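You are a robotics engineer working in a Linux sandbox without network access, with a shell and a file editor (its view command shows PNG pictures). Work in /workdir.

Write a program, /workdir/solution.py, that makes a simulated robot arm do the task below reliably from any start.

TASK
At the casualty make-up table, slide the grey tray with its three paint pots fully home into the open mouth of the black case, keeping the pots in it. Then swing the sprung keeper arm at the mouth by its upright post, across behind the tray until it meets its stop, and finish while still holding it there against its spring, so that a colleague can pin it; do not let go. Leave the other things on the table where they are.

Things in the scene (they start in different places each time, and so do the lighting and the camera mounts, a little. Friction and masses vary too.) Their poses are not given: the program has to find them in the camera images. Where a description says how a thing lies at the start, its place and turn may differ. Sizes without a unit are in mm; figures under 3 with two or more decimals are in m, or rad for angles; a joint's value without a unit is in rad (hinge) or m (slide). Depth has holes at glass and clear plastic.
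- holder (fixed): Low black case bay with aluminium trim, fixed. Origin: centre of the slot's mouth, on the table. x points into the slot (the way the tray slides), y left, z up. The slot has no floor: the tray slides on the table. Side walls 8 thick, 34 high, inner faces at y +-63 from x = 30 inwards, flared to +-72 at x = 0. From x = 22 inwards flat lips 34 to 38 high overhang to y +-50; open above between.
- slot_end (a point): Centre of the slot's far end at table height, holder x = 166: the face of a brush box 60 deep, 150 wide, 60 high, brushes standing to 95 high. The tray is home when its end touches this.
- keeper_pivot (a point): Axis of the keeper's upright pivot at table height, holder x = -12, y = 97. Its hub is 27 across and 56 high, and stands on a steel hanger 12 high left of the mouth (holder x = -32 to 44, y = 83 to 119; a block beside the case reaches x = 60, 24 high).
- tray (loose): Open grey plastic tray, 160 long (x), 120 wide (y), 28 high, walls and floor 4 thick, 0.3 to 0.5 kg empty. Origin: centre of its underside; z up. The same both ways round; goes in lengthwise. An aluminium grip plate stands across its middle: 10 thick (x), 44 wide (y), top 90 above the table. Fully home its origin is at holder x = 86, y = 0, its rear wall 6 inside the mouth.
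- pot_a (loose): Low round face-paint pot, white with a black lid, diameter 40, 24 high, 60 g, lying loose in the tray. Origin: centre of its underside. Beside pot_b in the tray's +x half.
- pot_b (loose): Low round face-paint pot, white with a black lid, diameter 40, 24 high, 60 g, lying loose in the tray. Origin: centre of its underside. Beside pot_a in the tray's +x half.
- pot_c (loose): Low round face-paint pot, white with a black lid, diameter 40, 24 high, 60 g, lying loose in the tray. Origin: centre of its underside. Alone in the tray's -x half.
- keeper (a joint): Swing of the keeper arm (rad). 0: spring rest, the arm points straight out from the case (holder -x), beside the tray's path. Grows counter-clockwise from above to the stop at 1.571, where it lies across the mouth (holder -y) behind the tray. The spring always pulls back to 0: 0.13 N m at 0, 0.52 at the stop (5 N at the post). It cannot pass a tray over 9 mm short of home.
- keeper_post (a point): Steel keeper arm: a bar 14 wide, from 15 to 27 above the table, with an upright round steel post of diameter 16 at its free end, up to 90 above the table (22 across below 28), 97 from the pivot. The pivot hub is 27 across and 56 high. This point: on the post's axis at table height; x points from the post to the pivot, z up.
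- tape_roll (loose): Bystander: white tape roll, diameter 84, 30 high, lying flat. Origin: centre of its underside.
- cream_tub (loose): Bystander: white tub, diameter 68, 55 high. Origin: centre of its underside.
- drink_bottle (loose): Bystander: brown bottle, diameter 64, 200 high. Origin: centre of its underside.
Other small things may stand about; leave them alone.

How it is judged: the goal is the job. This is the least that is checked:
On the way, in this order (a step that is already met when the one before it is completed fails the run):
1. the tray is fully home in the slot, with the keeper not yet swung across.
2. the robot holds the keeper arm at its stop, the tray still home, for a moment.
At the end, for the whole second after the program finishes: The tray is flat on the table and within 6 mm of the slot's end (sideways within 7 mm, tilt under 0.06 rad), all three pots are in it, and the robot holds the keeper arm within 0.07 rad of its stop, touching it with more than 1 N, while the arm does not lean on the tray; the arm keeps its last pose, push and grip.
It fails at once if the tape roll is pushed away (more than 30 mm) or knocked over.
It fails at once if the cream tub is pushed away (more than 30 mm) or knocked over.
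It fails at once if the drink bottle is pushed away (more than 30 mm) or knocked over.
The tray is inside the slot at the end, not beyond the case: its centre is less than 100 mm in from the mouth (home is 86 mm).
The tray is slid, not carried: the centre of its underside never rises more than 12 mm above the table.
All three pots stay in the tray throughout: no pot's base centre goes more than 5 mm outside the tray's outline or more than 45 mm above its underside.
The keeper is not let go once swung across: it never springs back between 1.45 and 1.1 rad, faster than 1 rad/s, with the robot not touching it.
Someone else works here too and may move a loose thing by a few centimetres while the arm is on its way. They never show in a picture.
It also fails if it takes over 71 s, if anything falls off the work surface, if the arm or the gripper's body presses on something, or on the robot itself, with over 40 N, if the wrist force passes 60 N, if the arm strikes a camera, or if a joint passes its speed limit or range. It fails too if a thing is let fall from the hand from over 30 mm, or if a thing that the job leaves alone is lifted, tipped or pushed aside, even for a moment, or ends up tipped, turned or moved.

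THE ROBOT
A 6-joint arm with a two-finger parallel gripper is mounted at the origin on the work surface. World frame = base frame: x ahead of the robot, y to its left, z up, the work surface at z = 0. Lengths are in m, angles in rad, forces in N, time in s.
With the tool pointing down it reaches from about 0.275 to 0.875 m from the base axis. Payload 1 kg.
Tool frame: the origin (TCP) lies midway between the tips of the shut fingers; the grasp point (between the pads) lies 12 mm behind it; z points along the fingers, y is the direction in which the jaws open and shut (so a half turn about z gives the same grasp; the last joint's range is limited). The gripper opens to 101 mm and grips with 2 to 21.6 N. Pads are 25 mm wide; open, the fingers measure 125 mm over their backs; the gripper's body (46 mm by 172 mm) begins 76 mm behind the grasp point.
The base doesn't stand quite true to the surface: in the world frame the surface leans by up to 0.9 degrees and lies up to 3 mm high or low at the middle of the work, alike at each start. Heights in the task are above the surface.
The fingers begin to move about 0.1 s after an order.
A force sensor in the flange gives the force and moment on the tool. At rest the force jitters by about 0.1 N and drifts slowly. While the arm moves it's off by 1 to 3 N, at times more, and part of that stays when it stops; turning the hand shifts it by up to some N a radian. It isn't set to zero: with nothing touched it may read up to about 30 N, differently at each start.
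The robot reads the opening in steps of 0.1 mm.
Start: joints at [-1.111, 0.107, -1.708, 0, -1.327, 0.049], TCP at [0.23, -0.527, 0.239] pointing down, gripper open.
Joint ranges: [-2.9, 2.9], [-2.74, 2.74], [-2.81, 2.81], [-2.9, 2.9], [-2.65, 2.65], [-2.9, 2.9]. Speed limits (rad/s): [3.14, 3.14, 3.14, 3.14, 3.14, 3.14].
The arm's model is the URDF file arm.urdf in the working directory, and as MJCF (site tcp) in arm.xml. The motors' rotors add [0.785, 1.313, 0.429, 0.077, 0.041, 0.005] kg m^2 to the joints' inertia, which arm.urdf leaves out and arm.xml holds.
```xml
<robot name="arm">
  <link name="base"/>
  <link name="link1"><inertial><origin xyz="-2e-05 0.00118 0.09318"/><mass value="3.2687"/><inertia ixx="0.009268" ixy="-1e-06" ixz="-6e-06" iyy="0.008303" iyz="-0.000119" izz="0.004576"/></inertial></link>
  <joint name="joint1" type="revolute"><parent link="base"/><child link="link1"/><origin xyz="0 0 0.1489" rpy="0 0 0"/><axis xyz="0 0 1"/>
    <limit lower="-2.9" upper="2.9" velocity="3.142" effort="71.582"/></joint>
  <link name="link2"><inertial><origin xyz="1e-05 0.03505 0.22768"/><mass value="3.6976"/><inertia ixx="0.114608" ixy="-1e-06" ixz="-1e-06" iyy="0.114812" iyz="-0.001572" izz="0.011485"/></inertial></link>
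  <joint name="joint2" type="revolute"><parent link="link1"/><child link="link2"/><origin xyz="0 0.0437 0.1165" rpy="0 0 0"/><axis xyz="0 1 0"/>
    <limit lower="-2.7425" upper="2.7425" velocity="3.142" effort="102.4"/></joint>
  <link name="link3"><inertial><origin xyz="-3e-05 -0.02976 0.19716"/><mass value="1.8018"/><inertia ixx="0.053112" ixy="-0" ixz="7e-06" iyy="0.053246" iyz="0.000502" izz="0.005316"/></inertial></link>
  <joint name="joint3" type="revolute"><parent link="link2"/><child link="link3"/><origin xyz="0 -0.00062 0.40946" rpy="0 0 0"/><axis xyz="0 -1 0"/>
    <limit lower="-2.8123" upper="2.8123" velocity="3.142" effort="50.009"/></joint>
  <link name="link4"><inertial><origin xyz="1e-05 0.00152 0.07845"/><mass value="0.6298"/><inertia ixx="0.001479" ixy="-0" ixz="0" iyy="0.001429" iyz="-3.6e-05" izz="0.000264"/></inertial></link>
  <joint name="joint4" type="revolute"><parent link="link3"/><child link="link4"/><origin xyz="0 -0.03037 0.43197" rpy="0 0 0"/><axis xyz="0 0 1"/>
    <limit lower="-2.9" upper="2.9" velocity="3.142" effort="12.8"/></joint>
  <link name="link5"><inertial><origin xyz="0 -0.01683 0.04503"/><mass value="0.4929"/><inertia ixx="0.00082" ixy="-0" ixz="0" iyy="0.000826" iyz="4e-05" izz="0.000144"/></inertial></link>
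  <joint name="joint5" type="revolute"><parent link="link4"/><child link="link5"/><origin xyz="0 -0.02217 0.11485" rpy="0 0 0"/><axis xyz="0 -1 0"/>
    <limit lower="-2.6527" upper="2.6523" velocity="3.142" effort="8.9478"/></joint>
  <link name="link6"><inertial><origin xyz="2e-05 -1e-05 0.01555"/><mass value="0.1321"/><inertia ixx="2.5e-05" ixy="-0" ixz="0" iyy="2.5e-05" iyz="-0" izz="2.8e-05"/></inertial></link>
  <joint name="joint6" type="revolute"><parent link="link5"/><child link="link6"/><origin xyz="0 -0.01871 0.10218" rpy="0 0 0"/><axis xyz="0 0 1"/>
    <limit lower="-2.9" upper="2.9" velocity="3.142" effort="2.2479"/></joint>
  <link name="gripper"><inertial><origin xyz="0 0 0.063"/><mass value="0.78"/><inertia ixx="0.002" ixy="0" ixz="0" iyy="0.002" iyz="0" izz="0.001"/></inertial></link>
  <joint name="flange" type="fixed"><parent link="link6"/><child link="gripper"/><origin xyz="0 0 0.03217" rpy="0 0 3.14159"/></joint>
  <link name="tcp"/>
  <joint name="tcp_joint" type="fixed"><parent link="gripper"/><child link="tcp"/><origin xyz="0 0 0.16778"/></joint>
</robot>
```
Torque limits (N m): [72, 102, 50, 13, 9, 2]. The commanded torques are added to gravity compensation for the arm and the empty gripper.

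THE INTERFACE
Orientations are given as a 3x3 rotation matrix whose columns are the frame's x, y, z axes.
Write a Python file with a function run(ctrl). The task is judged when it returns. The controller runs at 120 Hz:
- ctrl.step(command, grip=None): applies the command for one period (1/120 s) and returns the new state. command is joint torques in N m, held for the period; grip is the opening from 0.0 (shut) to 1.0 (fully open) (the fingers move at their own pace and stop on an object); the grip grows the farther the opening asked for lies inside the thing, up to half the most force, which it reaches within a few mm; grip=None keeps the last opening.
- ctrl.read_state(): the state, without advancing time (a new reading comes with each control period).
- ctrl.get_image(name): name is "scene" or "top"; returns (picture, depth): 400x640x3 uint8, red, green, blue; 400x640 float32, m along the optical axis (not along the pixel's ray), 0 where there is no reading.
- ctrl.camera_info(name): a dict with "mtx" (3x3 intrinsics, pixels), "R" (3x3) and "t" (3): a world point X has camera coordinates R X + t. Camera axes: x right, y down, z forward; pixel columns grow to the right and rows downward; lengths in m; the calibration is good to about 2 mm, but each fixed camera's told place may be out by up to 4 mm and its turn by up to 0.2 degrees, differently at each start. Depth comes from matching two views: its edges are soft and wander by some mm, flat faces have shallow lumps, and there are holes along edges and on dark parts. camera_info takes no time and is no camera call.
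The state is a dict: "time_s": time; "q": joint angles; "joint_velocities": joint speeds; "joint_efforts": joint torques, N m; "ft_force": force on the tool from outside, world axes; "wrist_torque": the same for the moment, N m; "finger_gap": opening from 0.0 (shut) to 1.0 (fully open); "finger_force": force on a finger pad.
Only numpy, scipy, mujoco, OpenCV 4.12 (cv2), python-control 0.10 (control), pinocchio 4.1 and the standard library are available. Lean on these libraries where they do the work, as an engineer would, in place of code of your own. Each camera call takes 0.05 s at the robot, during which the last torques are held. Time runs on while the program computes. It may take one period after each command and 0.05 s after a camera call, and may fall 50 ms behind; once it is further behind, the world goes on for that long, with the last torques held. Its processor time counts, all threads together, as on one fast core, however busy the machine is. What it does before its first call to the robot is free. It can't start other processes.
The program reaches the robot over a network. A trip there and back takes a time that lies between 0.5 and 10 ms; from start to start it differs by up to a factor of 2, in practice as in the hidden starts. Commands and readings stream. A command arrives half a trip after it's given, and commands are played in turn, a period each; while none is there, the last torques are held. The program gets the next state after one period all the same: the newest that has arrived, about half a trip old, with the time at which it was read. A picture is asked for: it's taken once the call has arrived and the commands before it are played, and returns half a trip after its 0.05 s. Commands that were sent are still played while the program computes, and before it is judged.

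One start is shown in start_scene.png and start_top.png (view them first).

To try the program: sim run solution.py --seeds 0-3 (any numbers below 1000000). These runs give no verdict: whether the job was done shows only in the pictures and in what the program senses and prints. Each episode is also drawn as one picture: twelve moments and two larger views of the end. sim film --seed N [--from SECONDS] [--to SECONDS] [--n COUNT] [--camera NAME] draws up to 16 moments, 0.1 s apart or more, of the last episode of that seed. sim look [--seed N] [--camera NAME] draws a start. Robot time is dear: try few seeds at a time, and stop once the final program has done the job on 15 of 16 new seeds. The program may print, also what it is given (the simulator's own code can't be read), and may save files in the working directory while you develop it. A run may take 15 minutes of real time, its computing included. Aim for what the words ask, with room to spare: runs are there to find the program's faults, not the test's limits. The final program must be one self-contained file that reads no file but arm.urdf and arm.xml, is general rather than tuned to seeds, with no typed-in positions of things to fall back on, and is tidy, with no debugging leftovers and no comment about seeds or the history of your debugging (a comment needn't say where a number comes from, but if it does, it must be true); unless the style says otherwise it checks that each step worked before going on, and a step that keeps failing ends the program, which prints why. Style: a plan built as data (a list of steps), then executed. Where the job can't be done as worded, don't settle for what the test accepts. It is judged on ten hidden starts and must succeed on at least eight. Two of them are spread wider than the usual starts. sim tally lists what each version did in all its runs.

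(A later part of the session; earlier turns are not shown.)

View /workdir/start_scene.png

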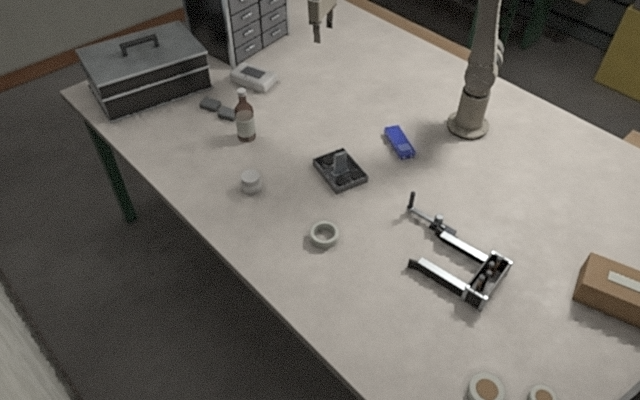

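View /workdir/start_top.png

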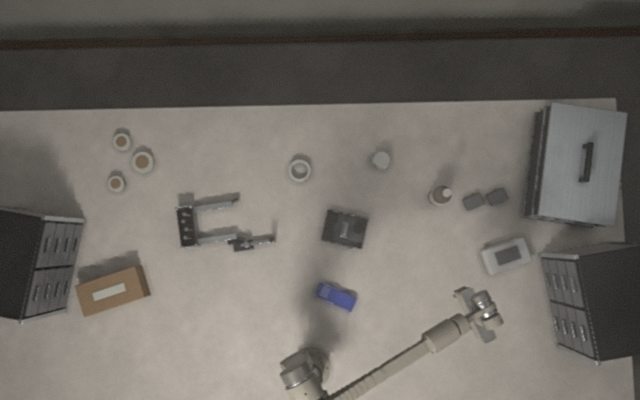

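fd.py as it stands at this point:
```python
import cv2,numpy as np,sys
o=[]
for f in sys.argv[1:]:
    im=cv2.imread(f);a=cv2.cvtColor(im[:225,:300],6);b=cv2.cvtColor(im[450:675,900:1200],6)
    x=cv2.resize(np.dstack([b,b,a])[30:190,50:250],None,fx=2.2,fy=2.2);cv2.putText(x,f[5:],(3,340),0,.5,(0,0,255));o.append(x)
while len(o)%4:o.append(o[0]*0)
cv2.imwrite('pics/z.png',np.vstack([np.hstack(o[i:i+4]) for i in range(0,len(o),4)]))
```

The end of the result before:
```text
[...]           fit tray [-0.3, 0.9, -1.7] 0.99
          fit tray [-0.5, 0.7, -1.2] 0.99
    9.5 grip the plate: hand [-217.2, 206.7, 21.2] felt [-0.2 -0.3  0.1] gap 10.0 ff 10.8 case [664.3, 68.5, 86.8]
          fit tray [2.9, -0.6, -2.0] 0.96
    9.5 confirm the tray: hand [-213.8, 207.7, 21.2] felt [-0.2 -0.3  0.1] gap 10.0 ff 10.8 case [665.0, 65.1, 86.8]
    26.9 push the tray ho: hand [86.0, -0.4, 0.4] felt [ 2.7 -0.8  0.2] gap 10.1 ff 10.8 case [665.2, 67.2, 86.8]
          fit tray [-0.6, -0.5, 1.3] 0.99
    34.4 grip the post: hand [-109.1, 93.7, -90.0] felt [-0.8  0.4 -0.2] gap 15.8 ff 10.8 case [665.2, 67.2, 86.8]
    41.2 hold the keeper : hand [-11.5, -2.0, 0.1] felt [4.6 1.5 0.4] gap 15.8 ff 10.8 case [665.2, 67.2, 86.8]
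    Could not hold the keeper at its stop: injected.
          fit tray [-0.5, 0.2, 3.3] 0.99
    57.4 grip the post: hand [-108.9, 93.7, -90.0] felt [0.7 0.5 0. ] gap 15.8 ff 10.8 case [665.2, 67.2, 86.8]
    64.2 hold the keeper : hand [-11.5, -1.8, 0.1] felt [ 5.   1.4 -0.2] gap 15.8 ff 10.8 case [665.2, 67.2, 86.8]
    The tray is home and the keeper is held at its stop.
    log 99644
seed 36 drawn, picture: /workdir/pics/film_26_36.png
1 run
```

```bash
cd /workdir; sim run solution.py --seeds 1000-1007
```

```text
seed 1000: ran (40.18 s, 2.65 s of it while the program computed)
  peaks (forces smoothed over 0.04 s; joint_speed as a share of its limit): {'wrist_N': 13.41, 'joint_speed': 0.36}
  printed:
    The tray is home and the keeper is held at its stop.
seed 1001: ran (39.98 s, 3.2 s of it while the program computed)
  peaks (forces smoothed over 0.04 s; joint_speed as a share of its limit): {'wrist_N': 12.69, 'joint_speed': 0.33}
  printed:
    The tray is home and the keeper is held at its stop.
seed 1002: ran (36.93 s, 2.74 s of it while the program computed)
  peaks (forces smoothed over 0.04 s; joint_speed as a share of its limit): {'wrist_N': 12.44, 'joint_speed': 0.34}
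  printed:
    The tray is home and the keeper is held at its stop.
seed 1003: ran (36.63 s, 2.59 s of it while the program computed)
  peaks (forces smoothed over 0.04 s; joint_speed as a share of its limit): {'wrist_N': 12.3, 'joint_speed': 0.33}
  printed:
    The tray is home and the keeper is held at its stop.
seed 1004: ran (36.49 s, 2.3 s of it while the program computed)
  peaks (forces smoothed over 0.04 s; joint_speed as a share of its limit): {'wrist_N': 12.37, 'joint_speed': 0.33}
  printed:
    The tray is home and the keeper is held at its stop.
seed 1005: ran (41.4 s, 2.85 s of it while the program computed)
  peaks (forces smoothed over 0.04 s; joint_speed as a share of its limit): {'wrist_N': 13.64, 'joint_speed': 0.34}
  printed:
    The tray is home and the keeper is held at its stop.
seed 1006: ran (36.76 s, 2.67 s of it while the program computed)
  peaks (forces smoothed over 0.04 s; joint_speed as a share of its limit): {'wrist_N': 12.34, 'joint_speed': 0.33}
  printed:
    The tray is home and the keeper is held at its stop.
seed 1007: ran (37.17 s, 2.77 s of it while the program computed)
  peaks (forces smoothed over 0.04 s; joint_speed as a share of its limit): {'wrist_N': 13.58, 'joint_speed': 0.35}
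  printed:
    The tray is home and the keeper is held at its stop.
seed 1000 drawn, picture: /workdir/pics/film_34_1000.png
seed 1001 drawn, picture: /workdir/pics/film_34_1001.png
seed 1002 drawn, picture: /workdir/pics/film_34_1002.png
seed 1003 drawn, picture: /workdir/pics/film_34_1003.png
seed 1004 drawn, picture: /workdir/pics/film_34_1004.png
seed 1005 drawn, picture: /workdir/pics/film_34_1005.png
seed 1006 drawn, picture: /workdir/pics/film_34_1006.png
seed 1007 drawn, picture: /workdir/pics/film_34_1007.png
8 run
```

```bash
cd /workdir; sim run solution.py --seeds 1008-1015 | grep -v drawn; sim tally | tail -4; python3 -c "
import cv2,numpy as np,glob
o=[]
for s in range(1000,1016):
    im=cv2.imread(glob.glob(f'pics/film_*_{s}.png')[0]);x=cv2.resize(im[790:1060,790:1090],None,fx=1.6,fy=1.6,interpolation=cv2.INTER_CUBIC);cv2.putText(x,str(s),(3,20),0,.7,(0,0,255));o.append(x)
cv2.imwrite('pics/e.png',np.vstack([np.hstack(o[i:i+4]) for i in range(0,16,4)]))"; python3 fd.py pics/film_*_10[01]?.png
```

View /workdir/pics/e.png

View /workdir/pics/z.png

```text
seed 1008: ran (40.4 s, 2.93 s of it while the program computed)
  peaks (forces smoothed over 0.04 s; joint_speed as a share of its limit): {'wrist_N': 12.22, 'joint_speed': 0.34}
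  printed:
    The tray is home and the keeper is held at its stop.
seed 1009: ran (37.58 s, 2.77 s of it while the program computed)
  peaks (forces smoothed over 0.04 s; joint_speed as a share of its limit): {'wrist_N': 13.53, 'joint_speed': 0.35}
  printed:
    The tray is home and the keeper is held at its stop.
seed 1010: ran (37.85 s, 2.67 s of it while the program computed)
  peaks (forces smoothed over 0.04 s; joint_speed as a share of its limit): {'wrist_N': 12.94, 'joint_speed': 0.32}
  printed:
    The tray is home and the keeper is held at its stop.
seed 1011: ran (38.21 s, 2.62 s of it while the program computed)
  peaks (forces smoothed over 0.04 s; joint_speed as a share of its limit): {'wrist_N': 13.57, 'joint_speed': 0.37}
  printed:
    The tray is home and the keeper is held at its stop.
seed 1012: ran (11.73 s, 3.98 s of it while the program computed)
  peaks (forces smoothed over 0.04 s; joint_speed as a share of its limit): {'wrist_N': 1.8, 'joint_speed': 0.07}
  printed:
    Could not survey the table: the way to the slot is too narrow for the tray: it would push something aside (room on the best route: -32 mm).
    Could not survey the table: the way to the slot is too narrow for the tray: it would push something aside (room on the best route: -31 mm).
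    Could not survey the table: the way to the slot is too narrow for the tray: it would push something aside (room on the best route: -31 mm).
    Stopping with the job not done: 'survey the table' failed 3 times.
seed 1013: ran (38.44 s, 2.23 s of it while the program computed)
  peaks (forces smoothed over 0.04 s; joint_speed as a share of its limit): {'wrist_N': 13.41, 'joint_speed': 0.35}
  printed:
    The tray is home and the keeper is held at its stop.
seed 1014: ran (43.4 s, 3.26 s of it while the program computed)
  peaks (forces smoothed over 0.04 s; joint_speed as a share of its limit): {'wrist_N': 13.86, 'joint_speed': 0.34}
  printed:
    The tray is home and the keeper is held at its stop.
seed 1015: ran (37.69 s, 2.84 s of it while the program computed)
  peaks (forces smoothed over 0.04 s; joint_speed as a share of its limit): {'wrist_N': 13.87, 'joint_speed': 0.35}
  printed:
    The tray is home and the keeper is held at its stop.
8 run
version 8, inj1.py: 1 runs, on seeds 19; peak wrist force 14 N, highest fall 0 mm, largest shift of a thing to be left alone 0 mm
version 9, inj2.py: 1 runs, on seeds 7; peak wrist force 11 N, highest fall 0 mm, largest shift of a thing to be left alone 0 mm
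version 10, inj2.py: 1 runs, on seeds 36; peak wrist force 14 N, highest fall 0 mm, largest shift of a thing to be left alone 0 mm
version 11, solution.py as it stands: 16 runs, on seeds 1000-1015; peak wrist force 14 N, highest fall 0 mm, largest shift of a thing to be left alone 0 mm
```

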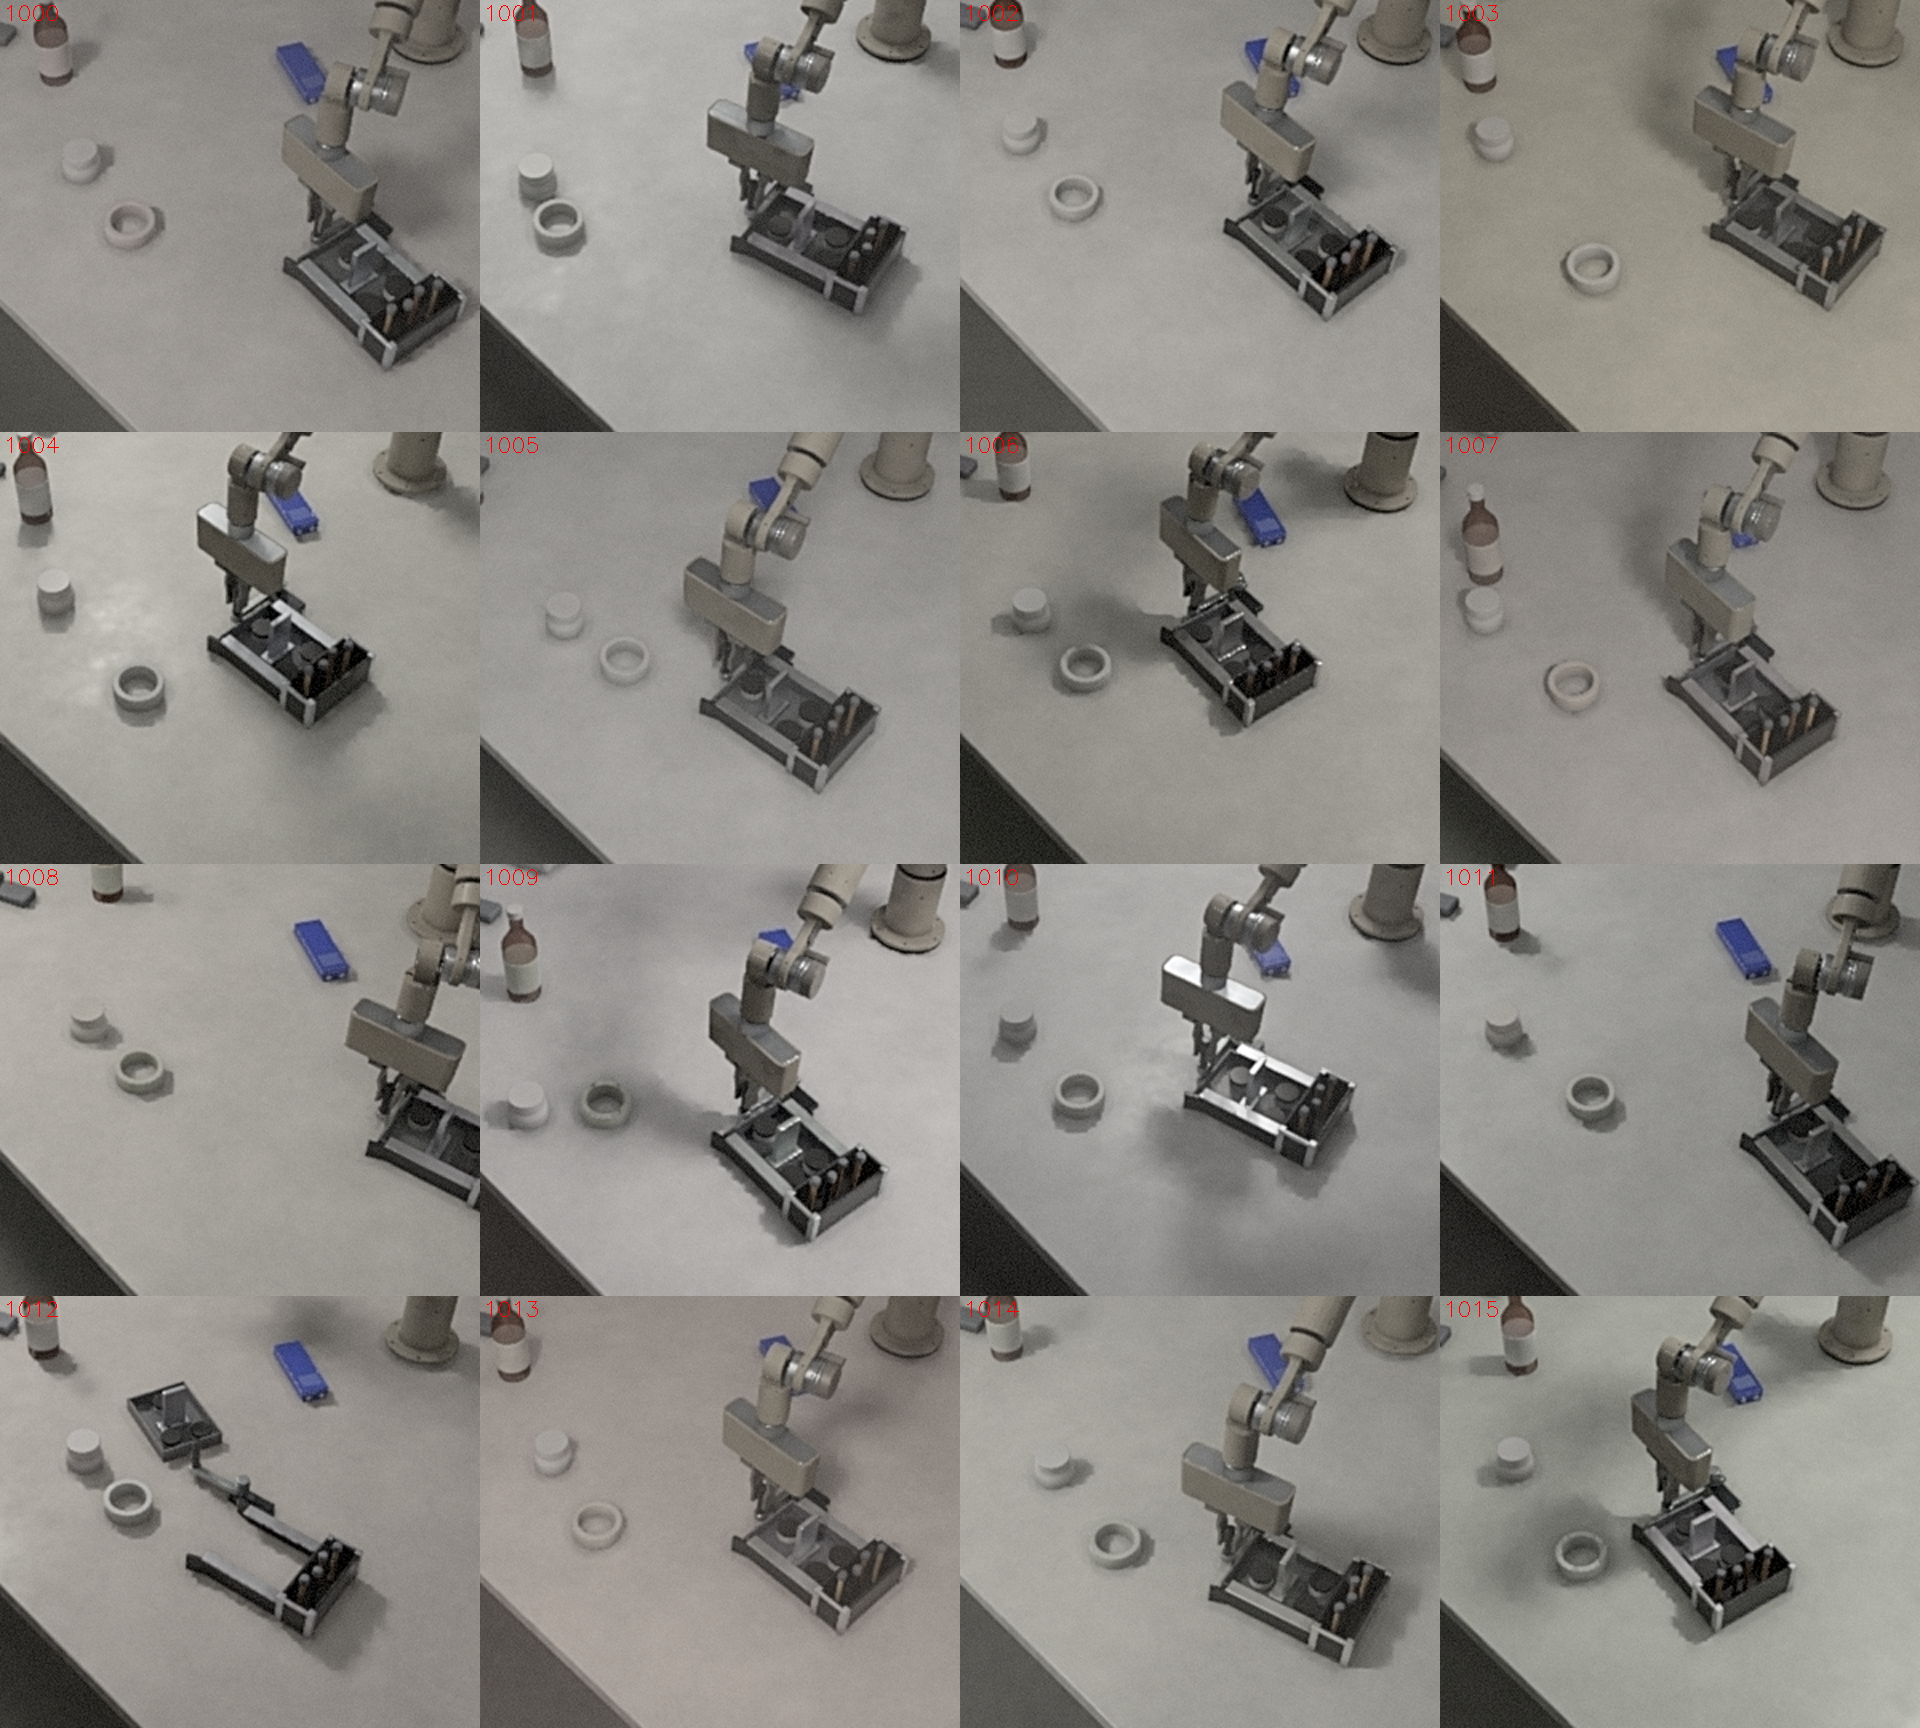

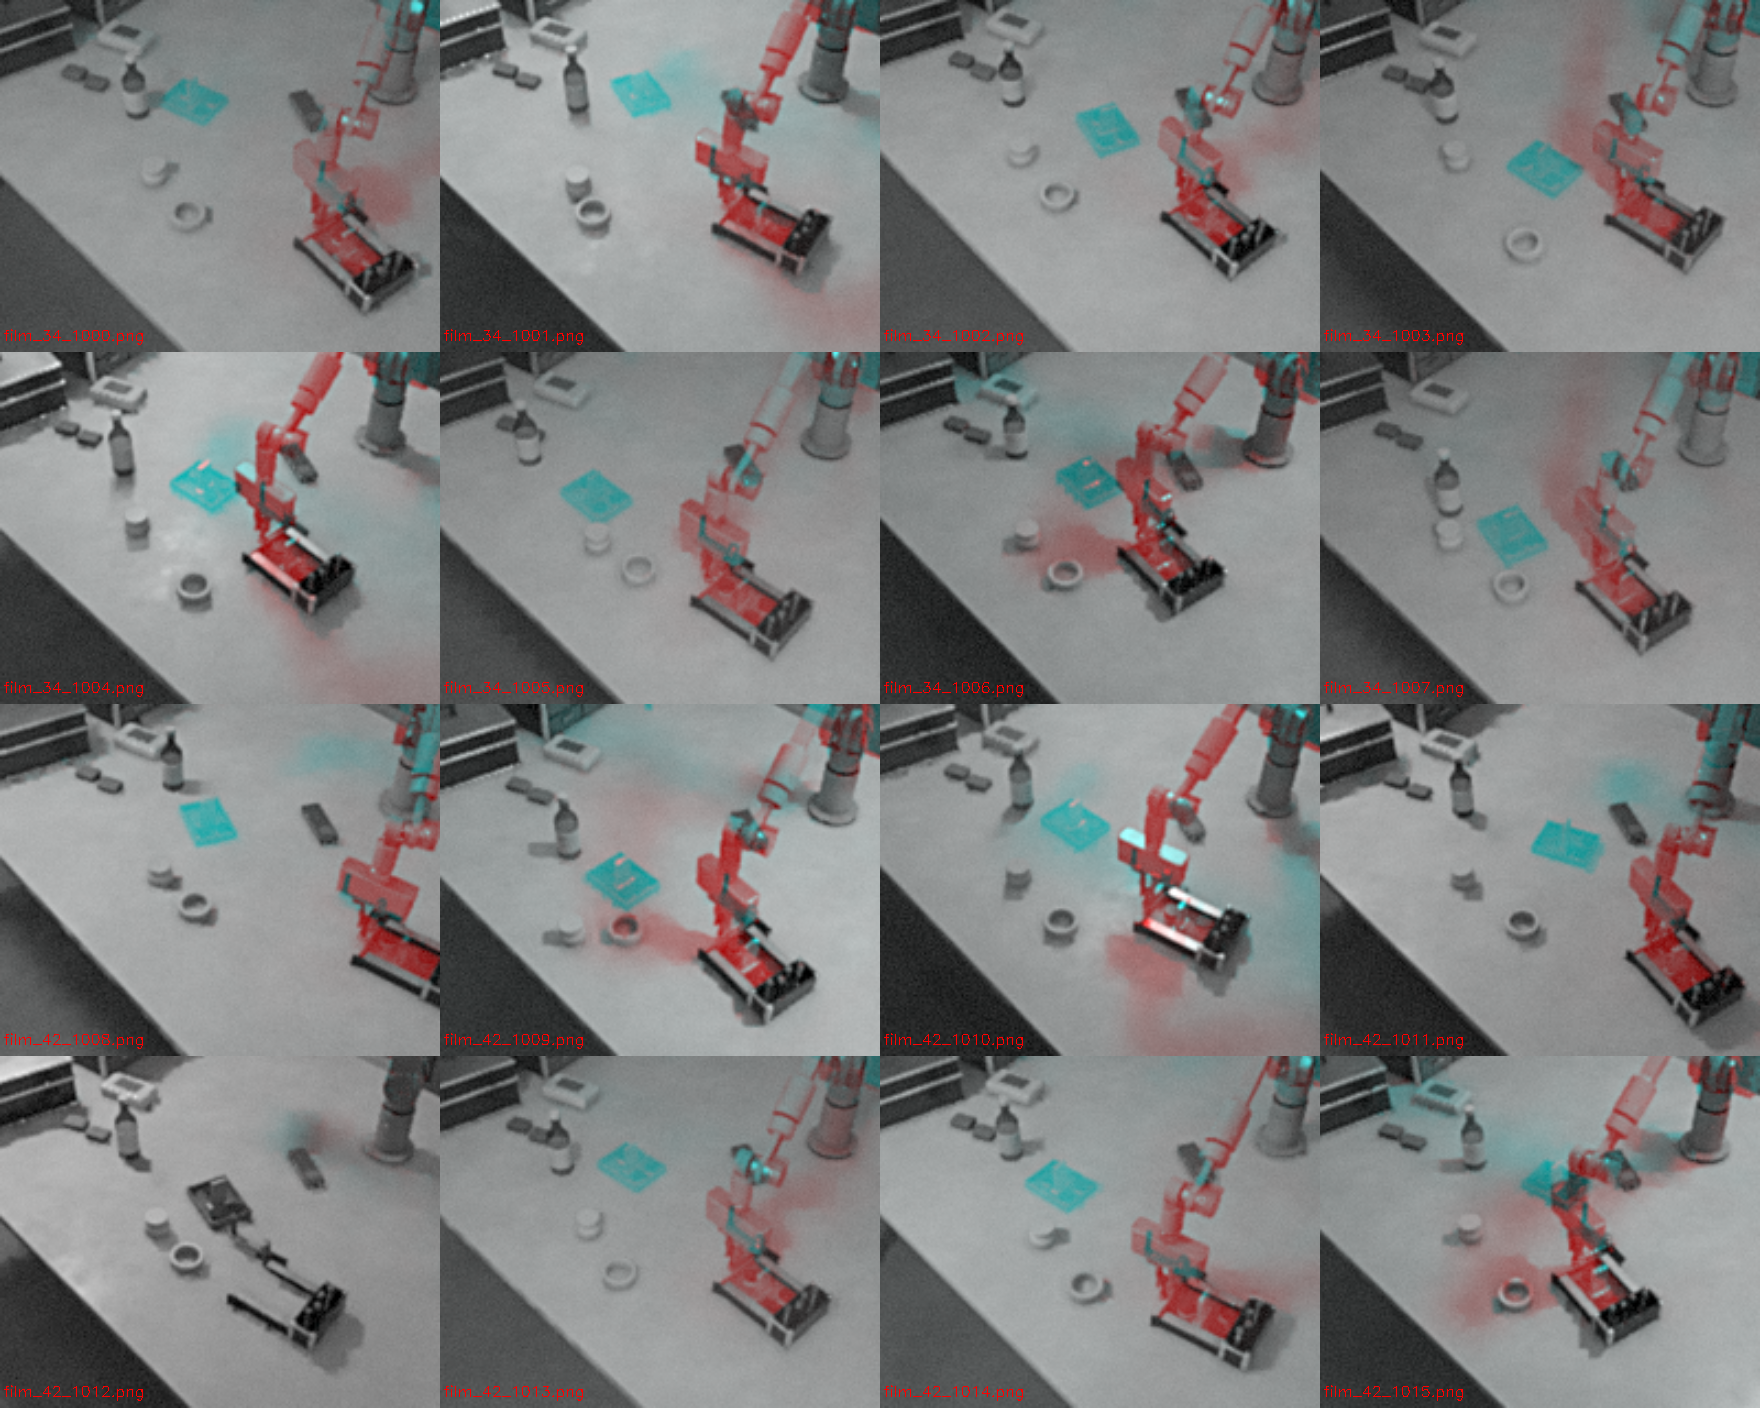

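```bash
cd /workdir; p=$(sim look --seed 1012 --camera top | awk '{print $2}'); python3 -c "
import cv2;cv2.imwrite('pics/z.png',cv2.resize(cv2.imread('$p')[130:280,180:420],None,fx=4,fy=4,interpolation=cv2.INTER_CUBIC))"; mkdir -p dev; for f in *.py *.sh *.npy data logs looks; do [ $f = solution.py ] || mv $f dev/; done; rm -rf __pycache__; ls; wc -l solution.py; grep -niE "seed|debug|print\(" solution.py; sim tally | tail -1
```

View /workdir/pics/z.png

```text
arm.urdf
arm.xml
dev
pics
solution.py
start_scene.png
start_top.png
946 solution.py
929:            print(f"Could not {step.name}: {reason}.")
943:        print("The tray is home and the keeper is held at its stop.")
945:        print(f"Stopping with the job not done: {reason}.")
version 11, solution.py as it stands: 16 runs, on seeds 1000-1015; peak wrist force 14 N, highest fall 0 mm, largest shift of a thing to be left alone 0 mm
```

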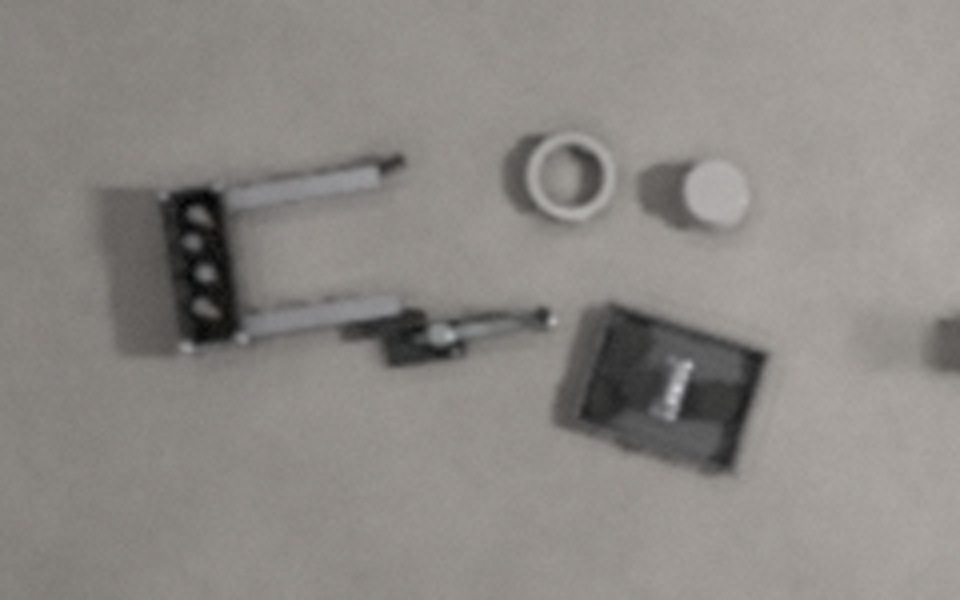

